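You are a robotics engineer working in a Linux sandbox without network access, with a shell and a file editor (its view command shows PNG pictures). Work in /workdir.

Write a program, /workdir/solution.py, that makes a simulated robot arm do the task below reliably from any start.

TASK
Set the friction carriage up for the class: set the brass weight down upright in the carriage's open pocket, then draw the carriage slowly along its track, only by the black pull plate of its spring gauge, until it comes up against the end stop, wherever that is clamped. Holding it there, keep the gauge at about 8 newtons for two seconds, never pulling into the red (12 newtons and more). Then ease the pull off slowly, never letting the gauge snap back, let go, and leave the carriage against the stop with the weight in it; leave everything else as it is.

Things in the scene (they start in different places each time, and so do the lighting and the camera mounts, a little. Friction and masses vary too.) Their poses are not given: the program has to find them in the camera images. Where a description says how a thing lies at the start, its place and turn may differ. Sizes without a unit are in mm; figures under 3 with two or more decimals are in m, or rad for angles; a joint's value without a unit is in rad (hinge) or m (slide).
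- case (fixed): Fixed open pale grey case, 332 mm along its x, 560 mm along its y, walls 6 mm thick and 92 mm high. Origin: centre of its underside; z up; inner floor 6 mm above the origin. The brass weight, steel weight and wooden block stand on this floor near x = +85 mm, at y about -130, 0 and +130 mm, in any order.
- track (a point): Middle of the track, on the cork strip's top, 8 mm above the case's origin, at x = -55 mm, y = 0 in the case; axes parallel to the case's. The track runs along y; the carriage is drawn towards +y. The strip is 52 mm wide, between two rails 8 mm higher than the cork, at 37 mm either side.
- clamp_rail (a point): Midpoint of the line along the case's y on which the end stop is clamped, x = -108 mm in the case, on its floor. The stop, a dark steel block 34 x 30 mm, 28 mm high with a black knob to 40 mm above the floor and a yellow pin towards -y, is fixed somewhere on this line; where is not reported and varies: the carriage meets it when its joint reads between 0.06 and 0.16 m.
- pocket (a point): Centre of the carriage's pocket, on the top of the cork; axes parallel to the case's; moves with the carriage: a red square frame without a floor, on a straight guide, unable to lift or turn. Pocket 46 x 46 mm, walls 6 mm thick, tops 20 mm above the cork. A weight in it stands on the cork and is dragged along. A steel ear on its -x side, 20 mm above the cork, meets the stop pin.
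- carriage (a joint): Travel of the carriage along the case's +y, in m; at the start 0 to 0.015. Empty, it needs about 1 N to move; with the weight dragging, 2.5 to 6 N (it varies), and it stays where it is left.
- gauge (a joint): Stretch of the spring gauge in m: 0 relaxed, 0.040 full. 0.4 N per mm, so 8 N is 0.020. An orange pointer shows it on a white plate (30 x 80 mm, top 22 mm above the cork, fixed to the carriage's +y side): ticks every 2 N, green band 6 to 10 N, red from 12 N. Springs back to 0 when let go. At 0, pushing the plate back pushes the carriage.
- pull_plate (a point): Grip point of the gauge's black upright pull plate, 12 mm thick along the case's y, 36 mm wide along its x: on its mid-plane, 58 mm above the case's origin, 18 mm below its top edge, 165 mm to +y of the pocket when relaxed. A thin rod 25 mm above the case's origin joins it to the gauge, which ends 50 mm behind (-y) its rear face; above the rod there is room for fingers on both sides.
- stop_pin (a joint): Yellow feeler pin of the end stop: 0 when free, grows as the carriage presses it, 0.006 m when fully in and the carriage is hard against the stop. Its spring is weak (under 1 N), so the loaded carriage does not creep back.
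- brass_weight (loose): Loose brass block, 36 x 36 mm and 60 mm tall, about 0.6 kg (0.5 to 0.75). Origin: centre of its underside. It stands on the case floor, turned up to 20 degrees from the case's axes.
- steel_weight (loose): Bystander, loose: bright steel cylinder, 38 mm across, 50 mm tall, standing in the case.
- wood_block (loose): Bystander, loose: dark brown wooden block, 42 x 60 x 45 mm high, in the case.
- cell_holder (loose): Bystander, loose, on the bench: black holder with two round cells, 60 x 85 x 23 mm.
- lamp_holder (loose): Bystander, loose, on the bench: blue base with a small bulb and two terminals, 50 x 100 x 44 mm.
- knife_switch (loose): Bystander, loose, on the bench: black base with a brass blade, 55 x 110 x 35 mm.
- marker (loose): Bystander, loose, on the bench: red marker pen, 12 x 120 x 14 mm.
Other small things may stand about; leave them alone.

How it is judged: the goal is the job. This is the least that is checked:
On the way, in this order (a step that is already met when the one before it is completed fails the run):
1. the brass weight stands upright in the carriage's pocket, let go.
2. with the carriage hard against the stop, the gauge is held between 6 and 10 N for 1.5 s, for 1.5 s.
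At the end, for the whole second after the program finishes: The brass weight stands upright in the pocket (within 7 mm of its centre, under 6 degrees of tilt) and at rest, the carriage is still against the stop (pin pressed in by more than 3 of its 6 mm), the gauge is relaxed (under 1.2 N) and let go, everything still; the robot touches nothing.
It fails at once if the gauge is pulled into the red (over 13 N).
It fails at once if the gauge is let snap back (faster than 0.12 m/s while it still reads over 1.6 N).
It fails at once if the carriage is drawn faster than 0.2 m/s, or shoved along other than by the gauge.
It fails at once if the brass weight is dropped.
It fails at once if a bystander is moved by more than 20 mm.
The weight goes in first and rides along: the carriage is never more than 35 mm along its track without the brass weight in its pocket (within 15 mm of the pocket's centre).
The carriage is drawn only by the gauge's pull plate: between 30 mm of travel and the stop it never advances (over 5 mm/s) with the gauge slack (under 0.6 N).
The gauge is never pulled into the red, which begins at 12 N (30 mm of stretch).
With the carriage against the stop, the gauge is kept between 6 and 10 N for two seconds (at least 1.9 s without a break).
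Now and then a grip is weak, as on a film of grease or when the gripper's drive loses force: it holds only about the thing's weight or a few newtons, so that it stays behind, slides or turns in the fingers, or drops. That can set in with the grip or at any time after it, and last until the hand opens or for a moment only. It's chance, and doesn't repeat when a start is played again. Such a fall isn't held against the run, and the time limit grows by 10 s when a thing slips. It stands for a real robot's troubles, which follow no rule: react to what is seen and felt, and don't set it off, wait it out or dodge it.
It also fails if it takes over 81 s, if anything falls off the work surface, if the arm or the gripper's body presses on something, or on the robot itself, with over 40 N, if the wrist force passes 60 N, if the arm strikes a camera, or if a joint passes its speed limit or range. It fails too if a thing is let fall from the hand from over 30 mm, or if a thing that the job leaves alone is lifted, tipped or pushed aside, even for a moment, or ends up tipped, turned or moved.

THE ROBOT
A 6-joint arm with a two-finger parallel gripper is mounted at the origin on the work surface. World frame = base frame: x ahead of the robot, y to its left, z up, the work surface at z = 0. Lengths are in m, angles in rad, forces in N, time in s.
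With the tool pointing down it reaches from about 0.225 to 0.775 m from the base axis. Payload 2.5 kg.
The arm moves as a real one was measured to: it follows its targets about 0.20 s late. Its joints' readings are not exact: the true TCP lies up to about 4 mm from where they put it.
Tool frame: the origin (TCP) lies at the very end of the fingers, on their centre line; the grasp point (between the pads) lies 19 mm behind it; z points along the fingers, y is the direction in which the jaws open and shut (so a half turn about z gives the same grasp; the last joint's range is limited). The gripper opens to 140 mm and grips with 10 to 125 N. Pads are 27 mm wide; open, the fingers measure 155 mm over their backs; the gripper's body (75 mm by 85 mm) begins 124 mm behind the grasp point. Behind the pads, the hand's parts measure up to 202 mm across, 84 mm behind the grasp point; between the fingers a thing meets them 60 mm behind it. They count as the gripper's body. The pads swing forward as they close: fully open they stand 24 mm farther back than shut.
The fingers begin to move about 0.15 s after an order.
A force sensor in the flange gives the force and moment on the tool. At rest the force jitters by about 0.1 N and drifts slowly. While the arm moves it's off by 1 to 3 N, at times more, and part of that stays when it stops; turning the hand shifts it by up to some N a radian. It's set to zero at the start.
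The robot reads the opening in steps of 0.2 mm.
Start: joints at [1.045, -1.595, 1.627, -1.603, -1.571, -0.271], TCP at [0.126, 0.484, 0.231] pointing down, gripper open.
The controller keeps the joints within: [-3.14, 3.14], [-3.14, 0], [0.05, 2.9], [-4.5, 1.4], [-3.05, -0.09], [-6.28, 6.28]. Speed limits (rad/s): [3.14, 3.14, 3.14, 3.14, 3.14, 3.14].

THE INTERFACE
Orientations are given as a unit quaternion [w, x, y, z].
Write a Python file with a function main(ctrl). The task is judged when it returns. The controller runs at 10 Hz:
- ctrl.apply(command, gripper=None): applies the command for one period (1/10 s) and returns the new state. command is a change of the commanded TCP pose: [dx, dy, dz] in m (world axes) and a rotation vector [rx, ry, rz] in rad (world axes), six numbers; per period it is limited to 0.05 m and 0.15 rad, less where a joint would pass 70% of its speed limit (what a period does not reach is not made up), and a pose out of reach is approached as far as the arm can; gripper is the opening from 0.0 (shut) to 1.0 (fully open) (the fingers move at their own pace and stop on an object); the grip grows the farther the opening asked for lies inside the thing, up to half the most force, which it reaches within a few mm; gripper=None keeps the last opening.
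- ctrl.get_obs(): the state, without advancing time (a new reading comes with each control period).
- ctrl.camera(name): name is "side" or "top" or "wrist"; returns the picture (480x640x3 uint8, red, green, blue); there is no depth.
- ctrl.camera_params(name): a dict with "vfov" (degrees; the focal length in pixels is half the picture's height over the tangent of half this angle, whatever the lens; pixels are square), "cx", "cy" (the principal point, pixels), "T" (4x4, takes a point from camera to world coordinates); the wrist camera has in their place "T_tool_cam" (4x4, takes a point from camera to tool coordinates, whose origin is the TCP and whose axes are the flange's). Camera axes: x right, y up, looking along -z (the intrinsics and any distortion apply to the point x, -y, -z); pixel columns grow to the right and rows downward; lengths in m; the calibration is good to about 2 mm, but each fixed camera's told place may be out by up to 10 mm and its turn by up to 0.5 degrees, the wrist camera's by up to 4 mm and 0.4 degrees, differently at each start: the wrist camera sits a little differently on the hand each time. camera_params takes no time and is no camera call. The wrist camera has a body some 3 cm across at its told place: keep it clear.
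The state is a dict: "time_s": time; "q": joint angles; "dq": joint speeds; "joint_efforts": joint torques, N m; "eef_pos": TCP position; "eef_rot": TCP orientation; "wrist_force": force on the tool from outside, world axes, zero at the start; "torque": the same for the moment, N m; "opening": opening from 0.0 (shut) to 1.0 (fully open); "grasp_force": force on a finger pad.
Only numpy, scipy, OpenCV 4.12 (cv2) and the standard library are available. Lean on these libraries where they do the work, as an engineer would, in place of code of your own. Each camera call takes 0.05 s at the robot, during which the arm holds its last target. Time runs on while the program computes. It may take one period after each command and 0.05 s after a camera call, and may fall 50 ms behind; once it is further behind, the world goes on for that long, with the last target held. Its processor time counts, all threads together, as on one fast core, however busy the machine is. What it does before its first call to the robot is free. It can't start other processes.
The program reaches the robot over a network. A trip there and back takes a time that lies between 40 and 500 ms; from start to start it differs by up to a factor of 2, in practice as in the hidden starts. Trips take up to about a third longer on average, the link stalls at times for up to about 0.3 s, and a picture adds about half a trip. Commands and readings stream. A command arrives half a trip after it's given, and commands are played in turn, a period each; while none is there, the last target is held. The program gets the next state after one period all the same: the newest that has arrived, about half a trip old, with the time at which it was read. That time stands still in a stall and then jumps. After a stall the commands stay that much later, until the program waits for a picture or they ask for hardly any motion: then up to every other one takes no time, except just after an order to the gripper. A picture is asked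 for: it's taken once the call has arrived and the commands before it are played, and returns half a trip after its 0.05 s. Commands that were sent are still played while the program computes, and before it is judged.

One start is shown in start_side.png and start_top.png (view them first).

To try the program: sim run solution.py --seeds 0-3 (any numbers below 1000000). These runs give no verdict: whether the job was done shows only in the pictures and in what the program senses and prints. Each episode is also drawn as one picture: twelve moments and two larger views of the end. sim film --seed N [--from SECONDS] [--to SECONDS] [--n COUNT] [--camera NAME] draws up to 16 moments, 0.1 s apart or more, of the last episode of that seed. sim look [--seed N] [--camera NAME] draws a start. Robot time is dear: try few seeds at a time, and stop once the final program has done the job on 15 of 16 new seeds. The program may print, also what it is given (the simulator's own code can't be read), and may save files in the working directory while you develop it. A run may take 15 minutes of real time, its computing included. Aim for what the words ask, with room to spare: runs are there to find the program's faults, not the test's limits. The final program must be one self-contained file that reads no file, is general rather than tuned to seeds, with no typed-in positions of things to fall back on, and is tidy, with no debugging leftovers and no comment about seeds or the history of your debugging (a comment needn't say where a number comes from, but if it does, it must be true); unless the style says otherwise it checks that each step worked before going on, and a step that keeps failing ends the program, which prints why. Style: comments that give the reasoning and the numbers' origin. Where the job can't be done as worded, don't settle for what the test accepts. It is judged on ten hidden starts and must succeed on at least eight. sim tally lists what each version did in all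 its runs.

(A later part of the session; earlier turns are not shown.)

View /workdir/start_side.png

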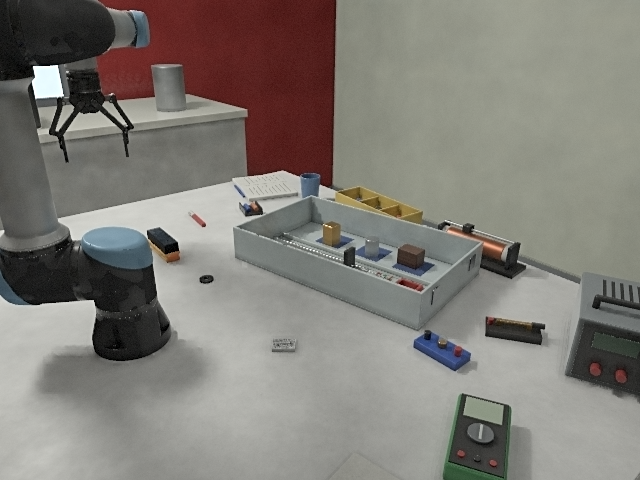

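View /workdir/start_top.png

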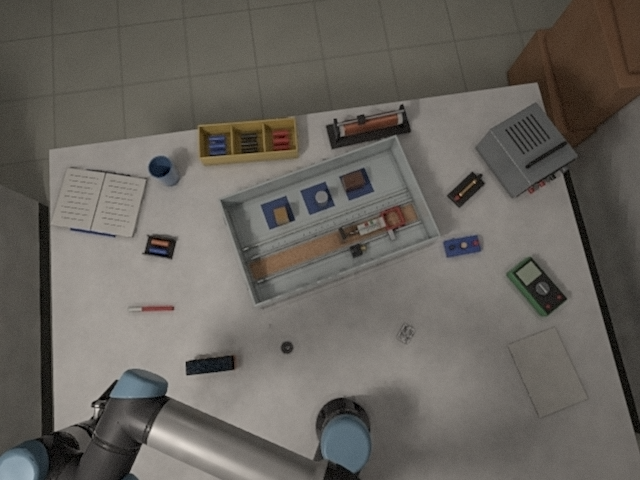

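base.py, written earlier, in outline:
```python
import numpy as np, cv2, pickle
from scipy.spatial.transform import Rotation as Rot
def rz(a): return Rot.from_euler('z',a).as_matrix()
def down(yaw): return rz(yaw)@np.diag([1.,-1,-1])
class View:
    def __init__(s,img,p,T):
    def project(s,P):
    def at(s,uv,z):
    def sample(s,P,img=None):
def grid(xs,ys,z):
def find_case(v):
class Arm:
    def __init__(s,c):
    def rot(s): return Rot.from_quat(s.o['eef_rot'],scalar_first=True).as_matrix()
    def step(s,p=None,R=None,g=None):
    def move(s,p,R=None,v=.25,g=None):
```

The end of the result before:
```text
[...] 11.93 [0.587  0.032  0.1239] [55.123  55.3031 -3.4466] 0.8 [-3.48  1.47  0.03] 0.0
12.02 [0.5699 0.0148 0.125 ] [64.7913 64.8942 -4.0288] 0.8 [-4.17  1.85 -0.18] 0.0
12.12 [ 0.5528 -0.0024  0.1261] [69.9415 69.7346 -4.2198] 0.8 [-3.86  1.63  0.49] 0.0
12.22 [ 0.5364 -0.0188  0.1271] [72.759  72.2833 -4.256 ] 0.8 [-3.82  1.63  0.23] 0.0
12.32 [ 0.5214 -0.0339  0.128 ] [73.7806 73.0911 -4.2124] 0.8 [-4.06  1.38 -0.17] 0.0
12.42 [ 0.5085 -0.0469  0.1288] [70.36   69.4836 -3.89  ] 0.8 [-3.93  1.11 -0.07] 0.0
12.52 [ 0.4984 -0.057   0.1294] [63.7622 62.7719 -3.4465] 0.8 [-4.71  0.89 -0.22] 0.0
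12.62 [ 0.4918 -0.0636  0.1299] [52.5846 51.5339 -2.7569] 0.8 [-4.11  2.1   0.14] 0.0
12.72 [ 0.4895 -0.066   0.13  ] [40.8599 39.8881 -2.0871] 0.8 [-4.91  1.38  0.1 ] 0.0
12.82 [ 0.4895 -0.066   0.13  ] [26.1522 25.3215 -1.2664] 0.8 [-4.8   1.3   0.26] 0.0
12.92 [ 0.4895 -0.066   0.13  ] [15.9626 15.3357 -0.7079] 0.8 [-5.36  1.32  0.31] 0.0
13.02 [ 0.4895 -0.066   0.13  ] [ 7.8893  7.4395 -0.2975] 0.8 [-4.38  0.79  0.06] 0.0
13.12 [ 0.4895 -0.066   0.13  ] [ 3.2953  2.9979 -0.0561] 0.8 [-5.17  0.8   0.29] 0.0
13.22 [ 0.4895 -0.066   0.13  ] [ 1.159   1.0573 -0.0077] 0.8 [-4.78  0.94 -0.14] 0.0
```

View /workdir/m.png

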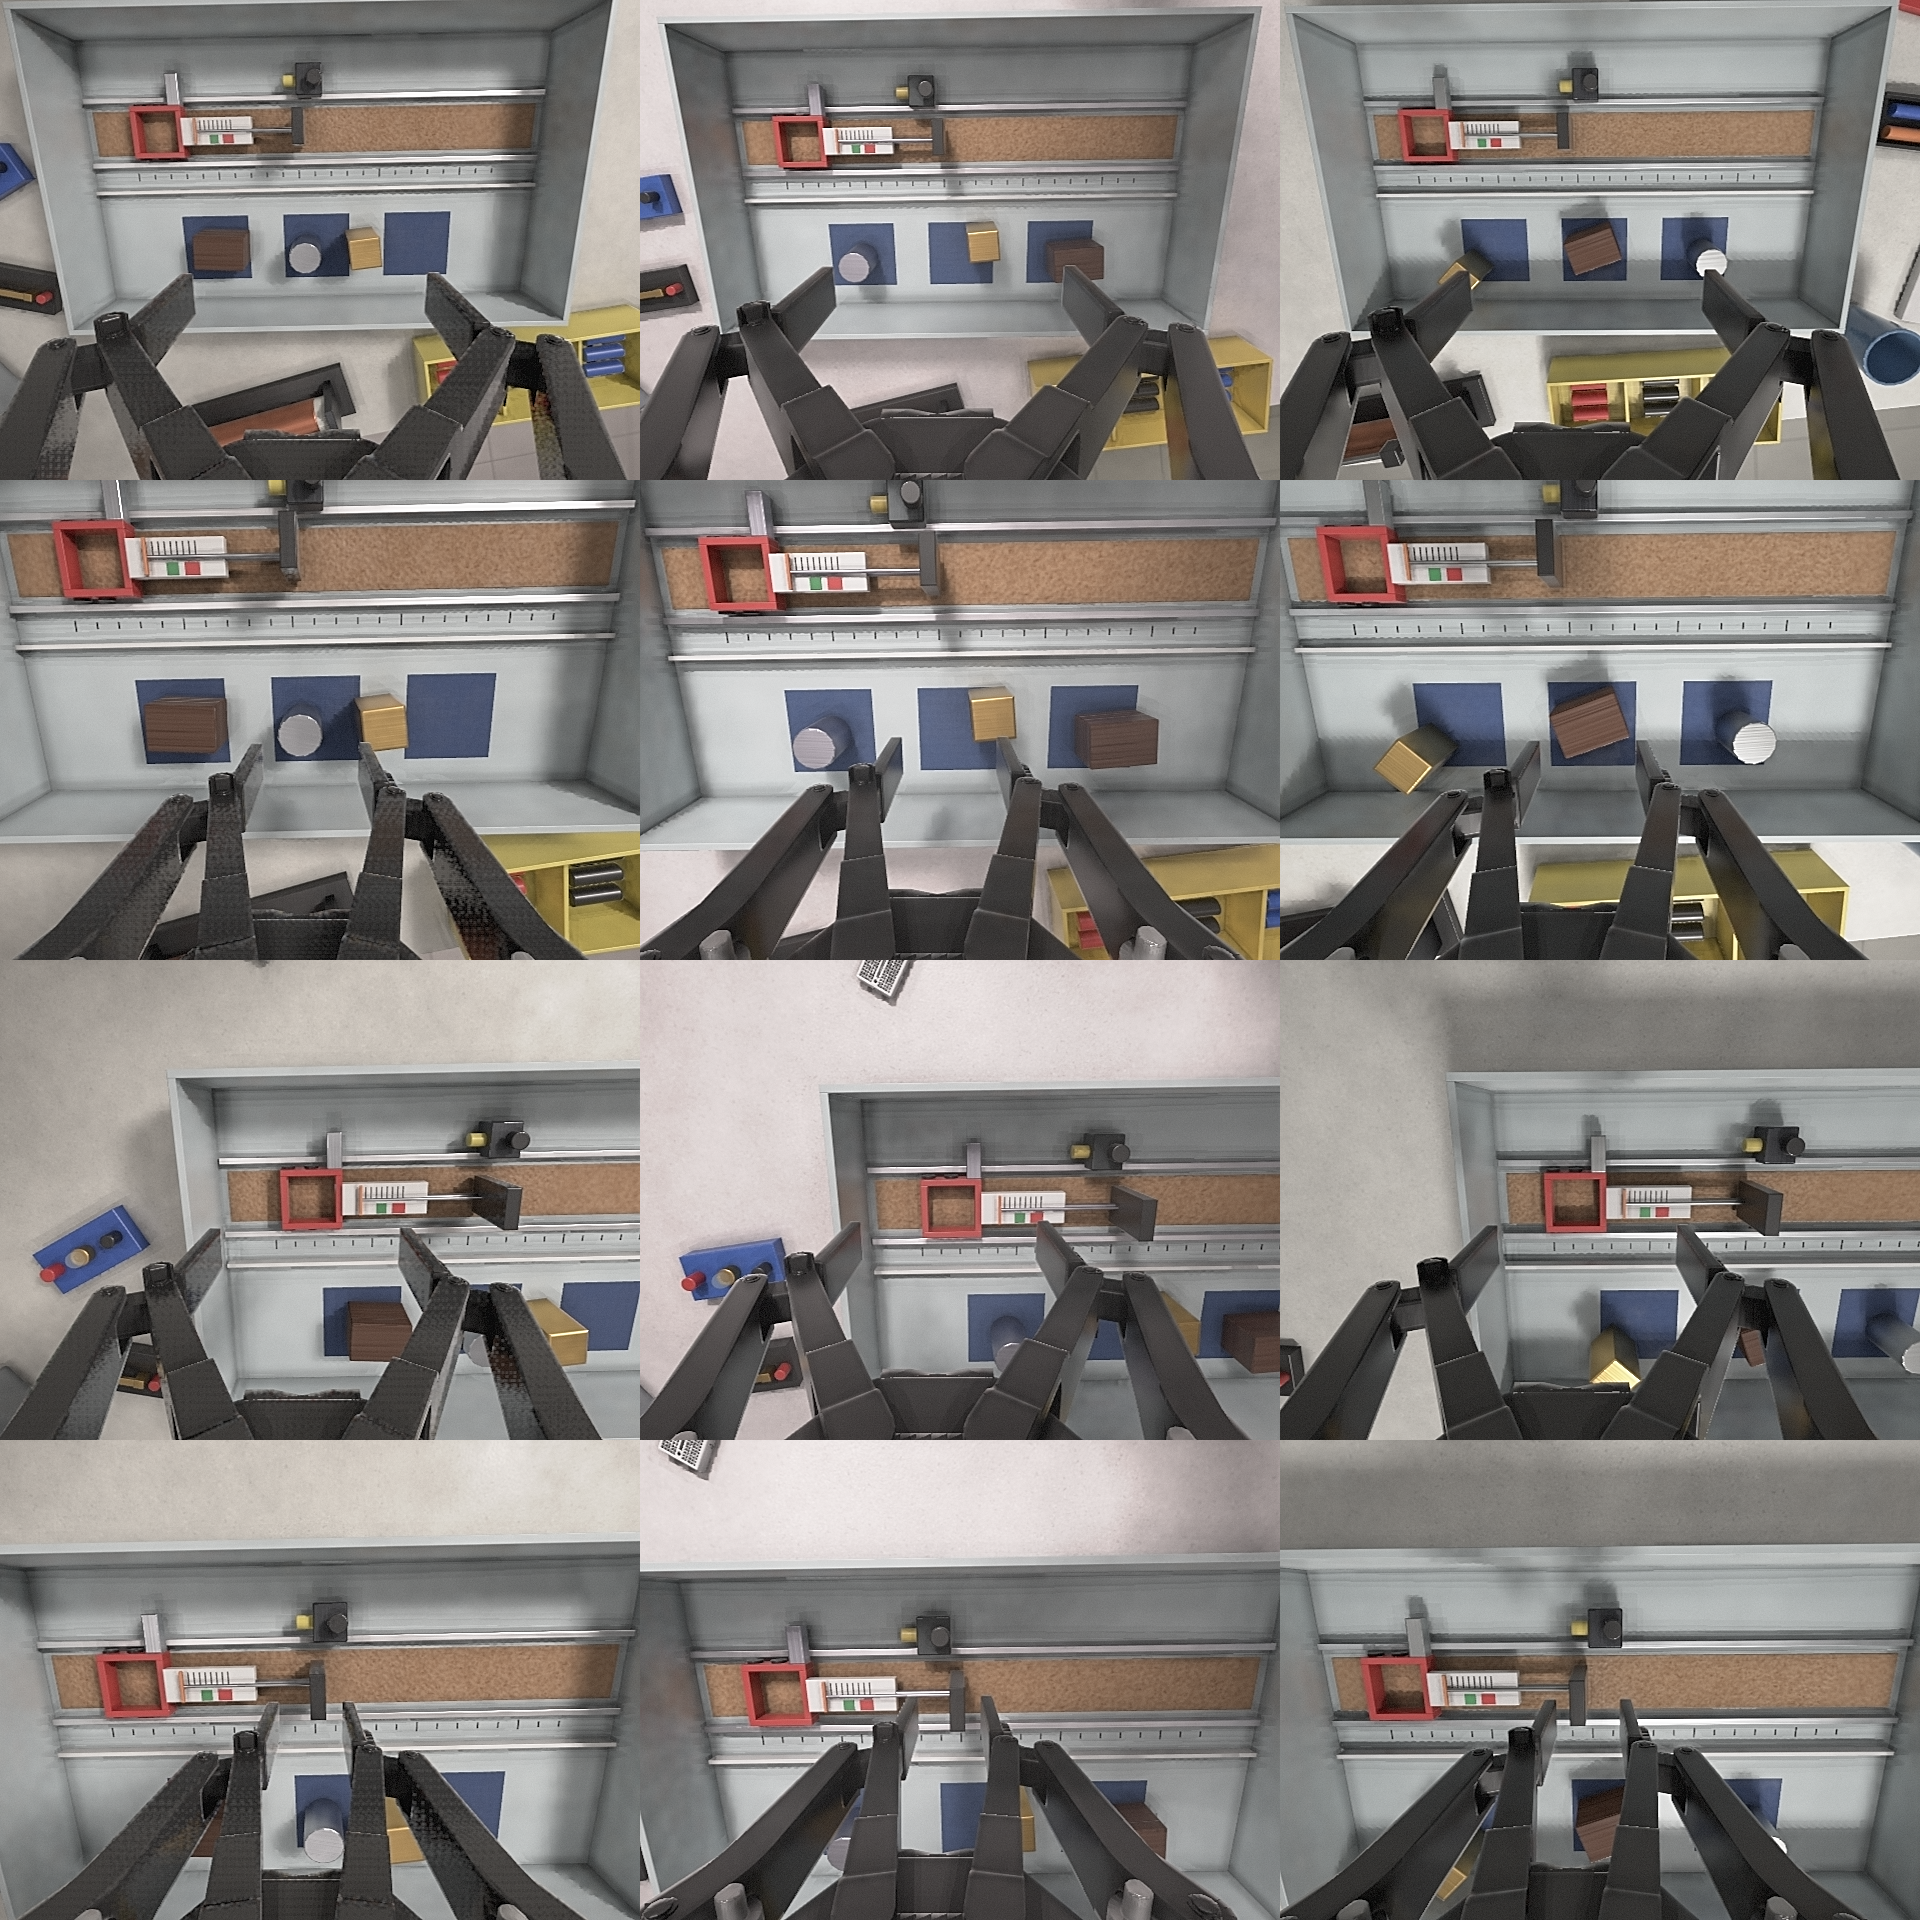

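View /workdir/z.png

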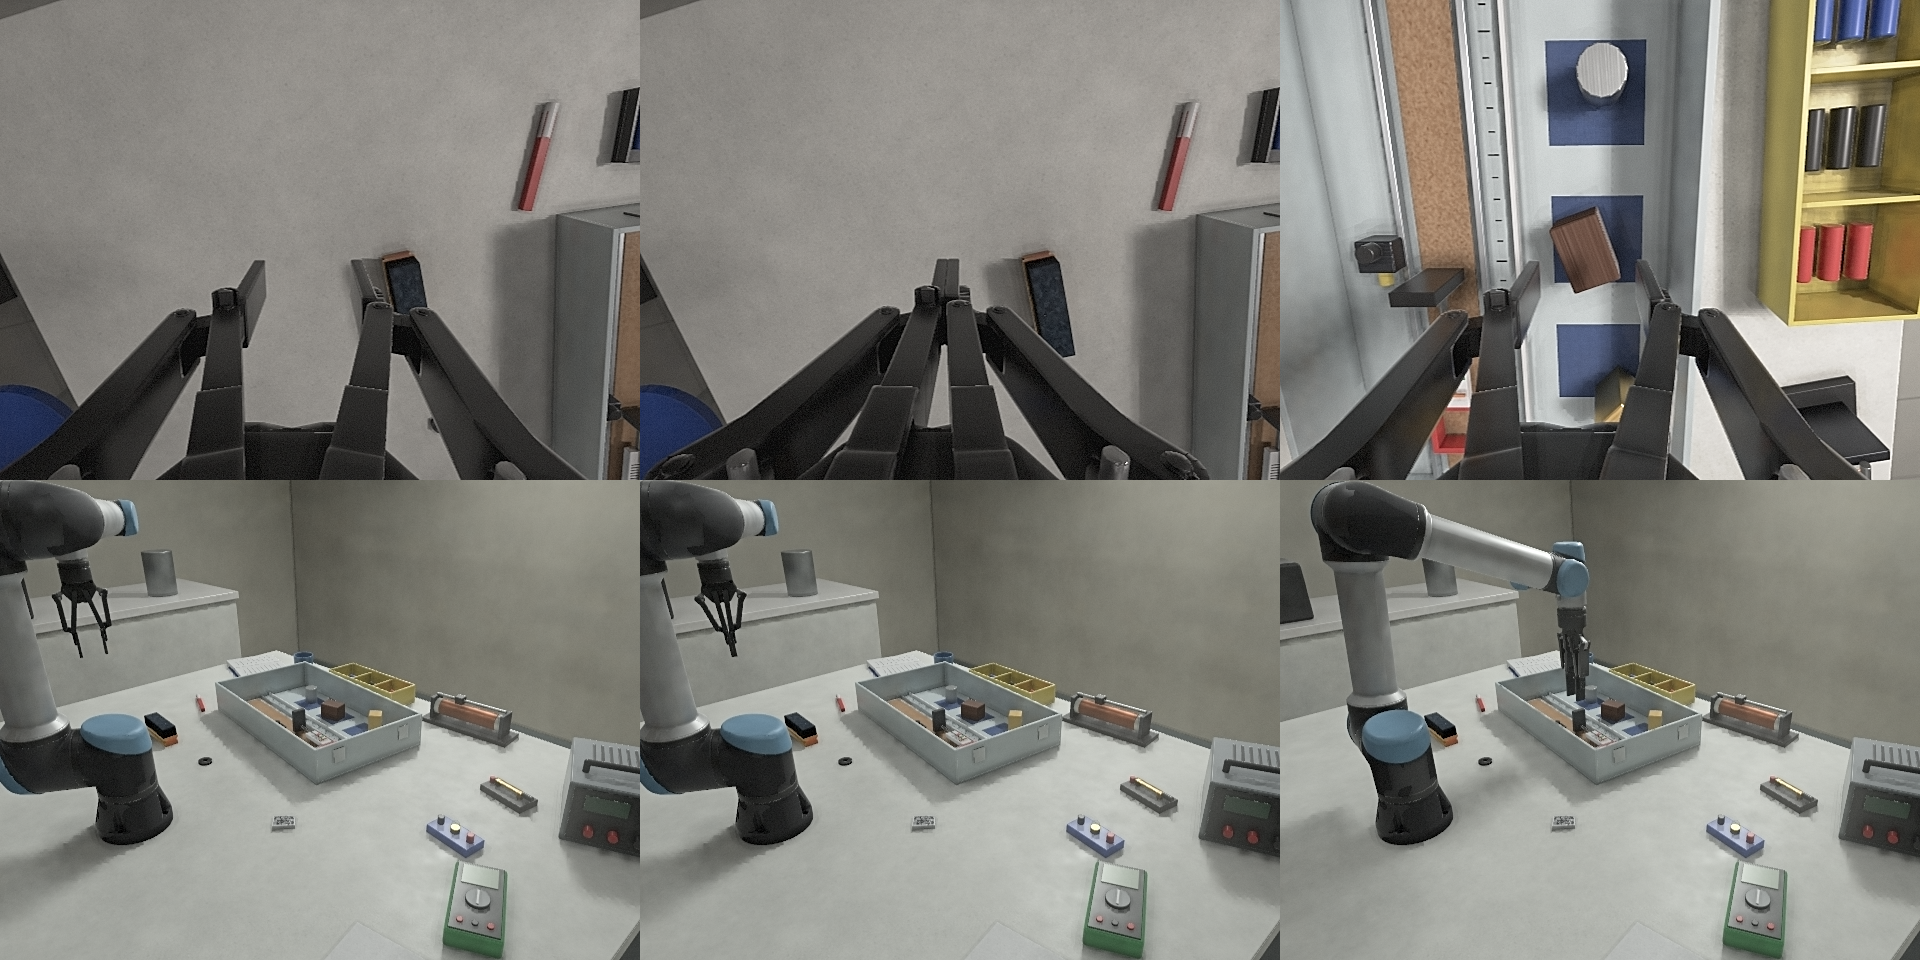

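```bash
cd /workdir; cat > t4.py <<'E'
from base import *
def wv(d,k):
    n,im,o,p,_=d['shots'][k]; T=np.eye(4); T[:3,:3]=Rot.from_quat(o['eef_rot'],scalar_first=True).as_matrix(); T[:3,3]=o['eef_pos']
    return View(im,d['p'],T@d['p']['T_tool_cam'])
if __name__=='__main__':
  rows=[]
  for s,k in ((0,6),(4,5),(7,6)):
    d=pickle.load(open(f'd/e{s}.pkl','rb')); x,y,a=d['case']; v=wv(d,k)
    G=grid(np.arange(-.14,.05,.00025*1.2),np.arange(-.24,.06,.00025*.8),.028)@rz(a).T+[x,y,0]
    G=grid(np.arange(-.135,.015,.0002),np.arange(-.24,.06,.0002),.029)@rz(a).T+[x,y,0]
    im=v.sample(G)
    for i in range(0,1500,50): cv2.line(im,(i,0),(i,10+10*(i%250==0)),(255,0,0))
    rows.append(im)
  cv2.imwrite('m.png',np.vstack(rows)[...,::-1])
  rows=[]
  for s in (0,4,7):
    d=pickle.load(open(f'd/e{s}.pkl','rb'))
    r=[cv2.resize(d['shots'][k][1][245:345,u-50:u+50],None,fx=4,fy=4,interpolation=cv2.INTER_CUBIC) for k,u in ((0,170),(0,450),(1,255),(1,365),(2,310))]
    rows.append(np.hstack(r))
  cv2.imwrite('z.png',np.vstack(rows)[...,::-1])
E
python3 t4.py
```

View /workdir/m.png

View /workdir/z.png

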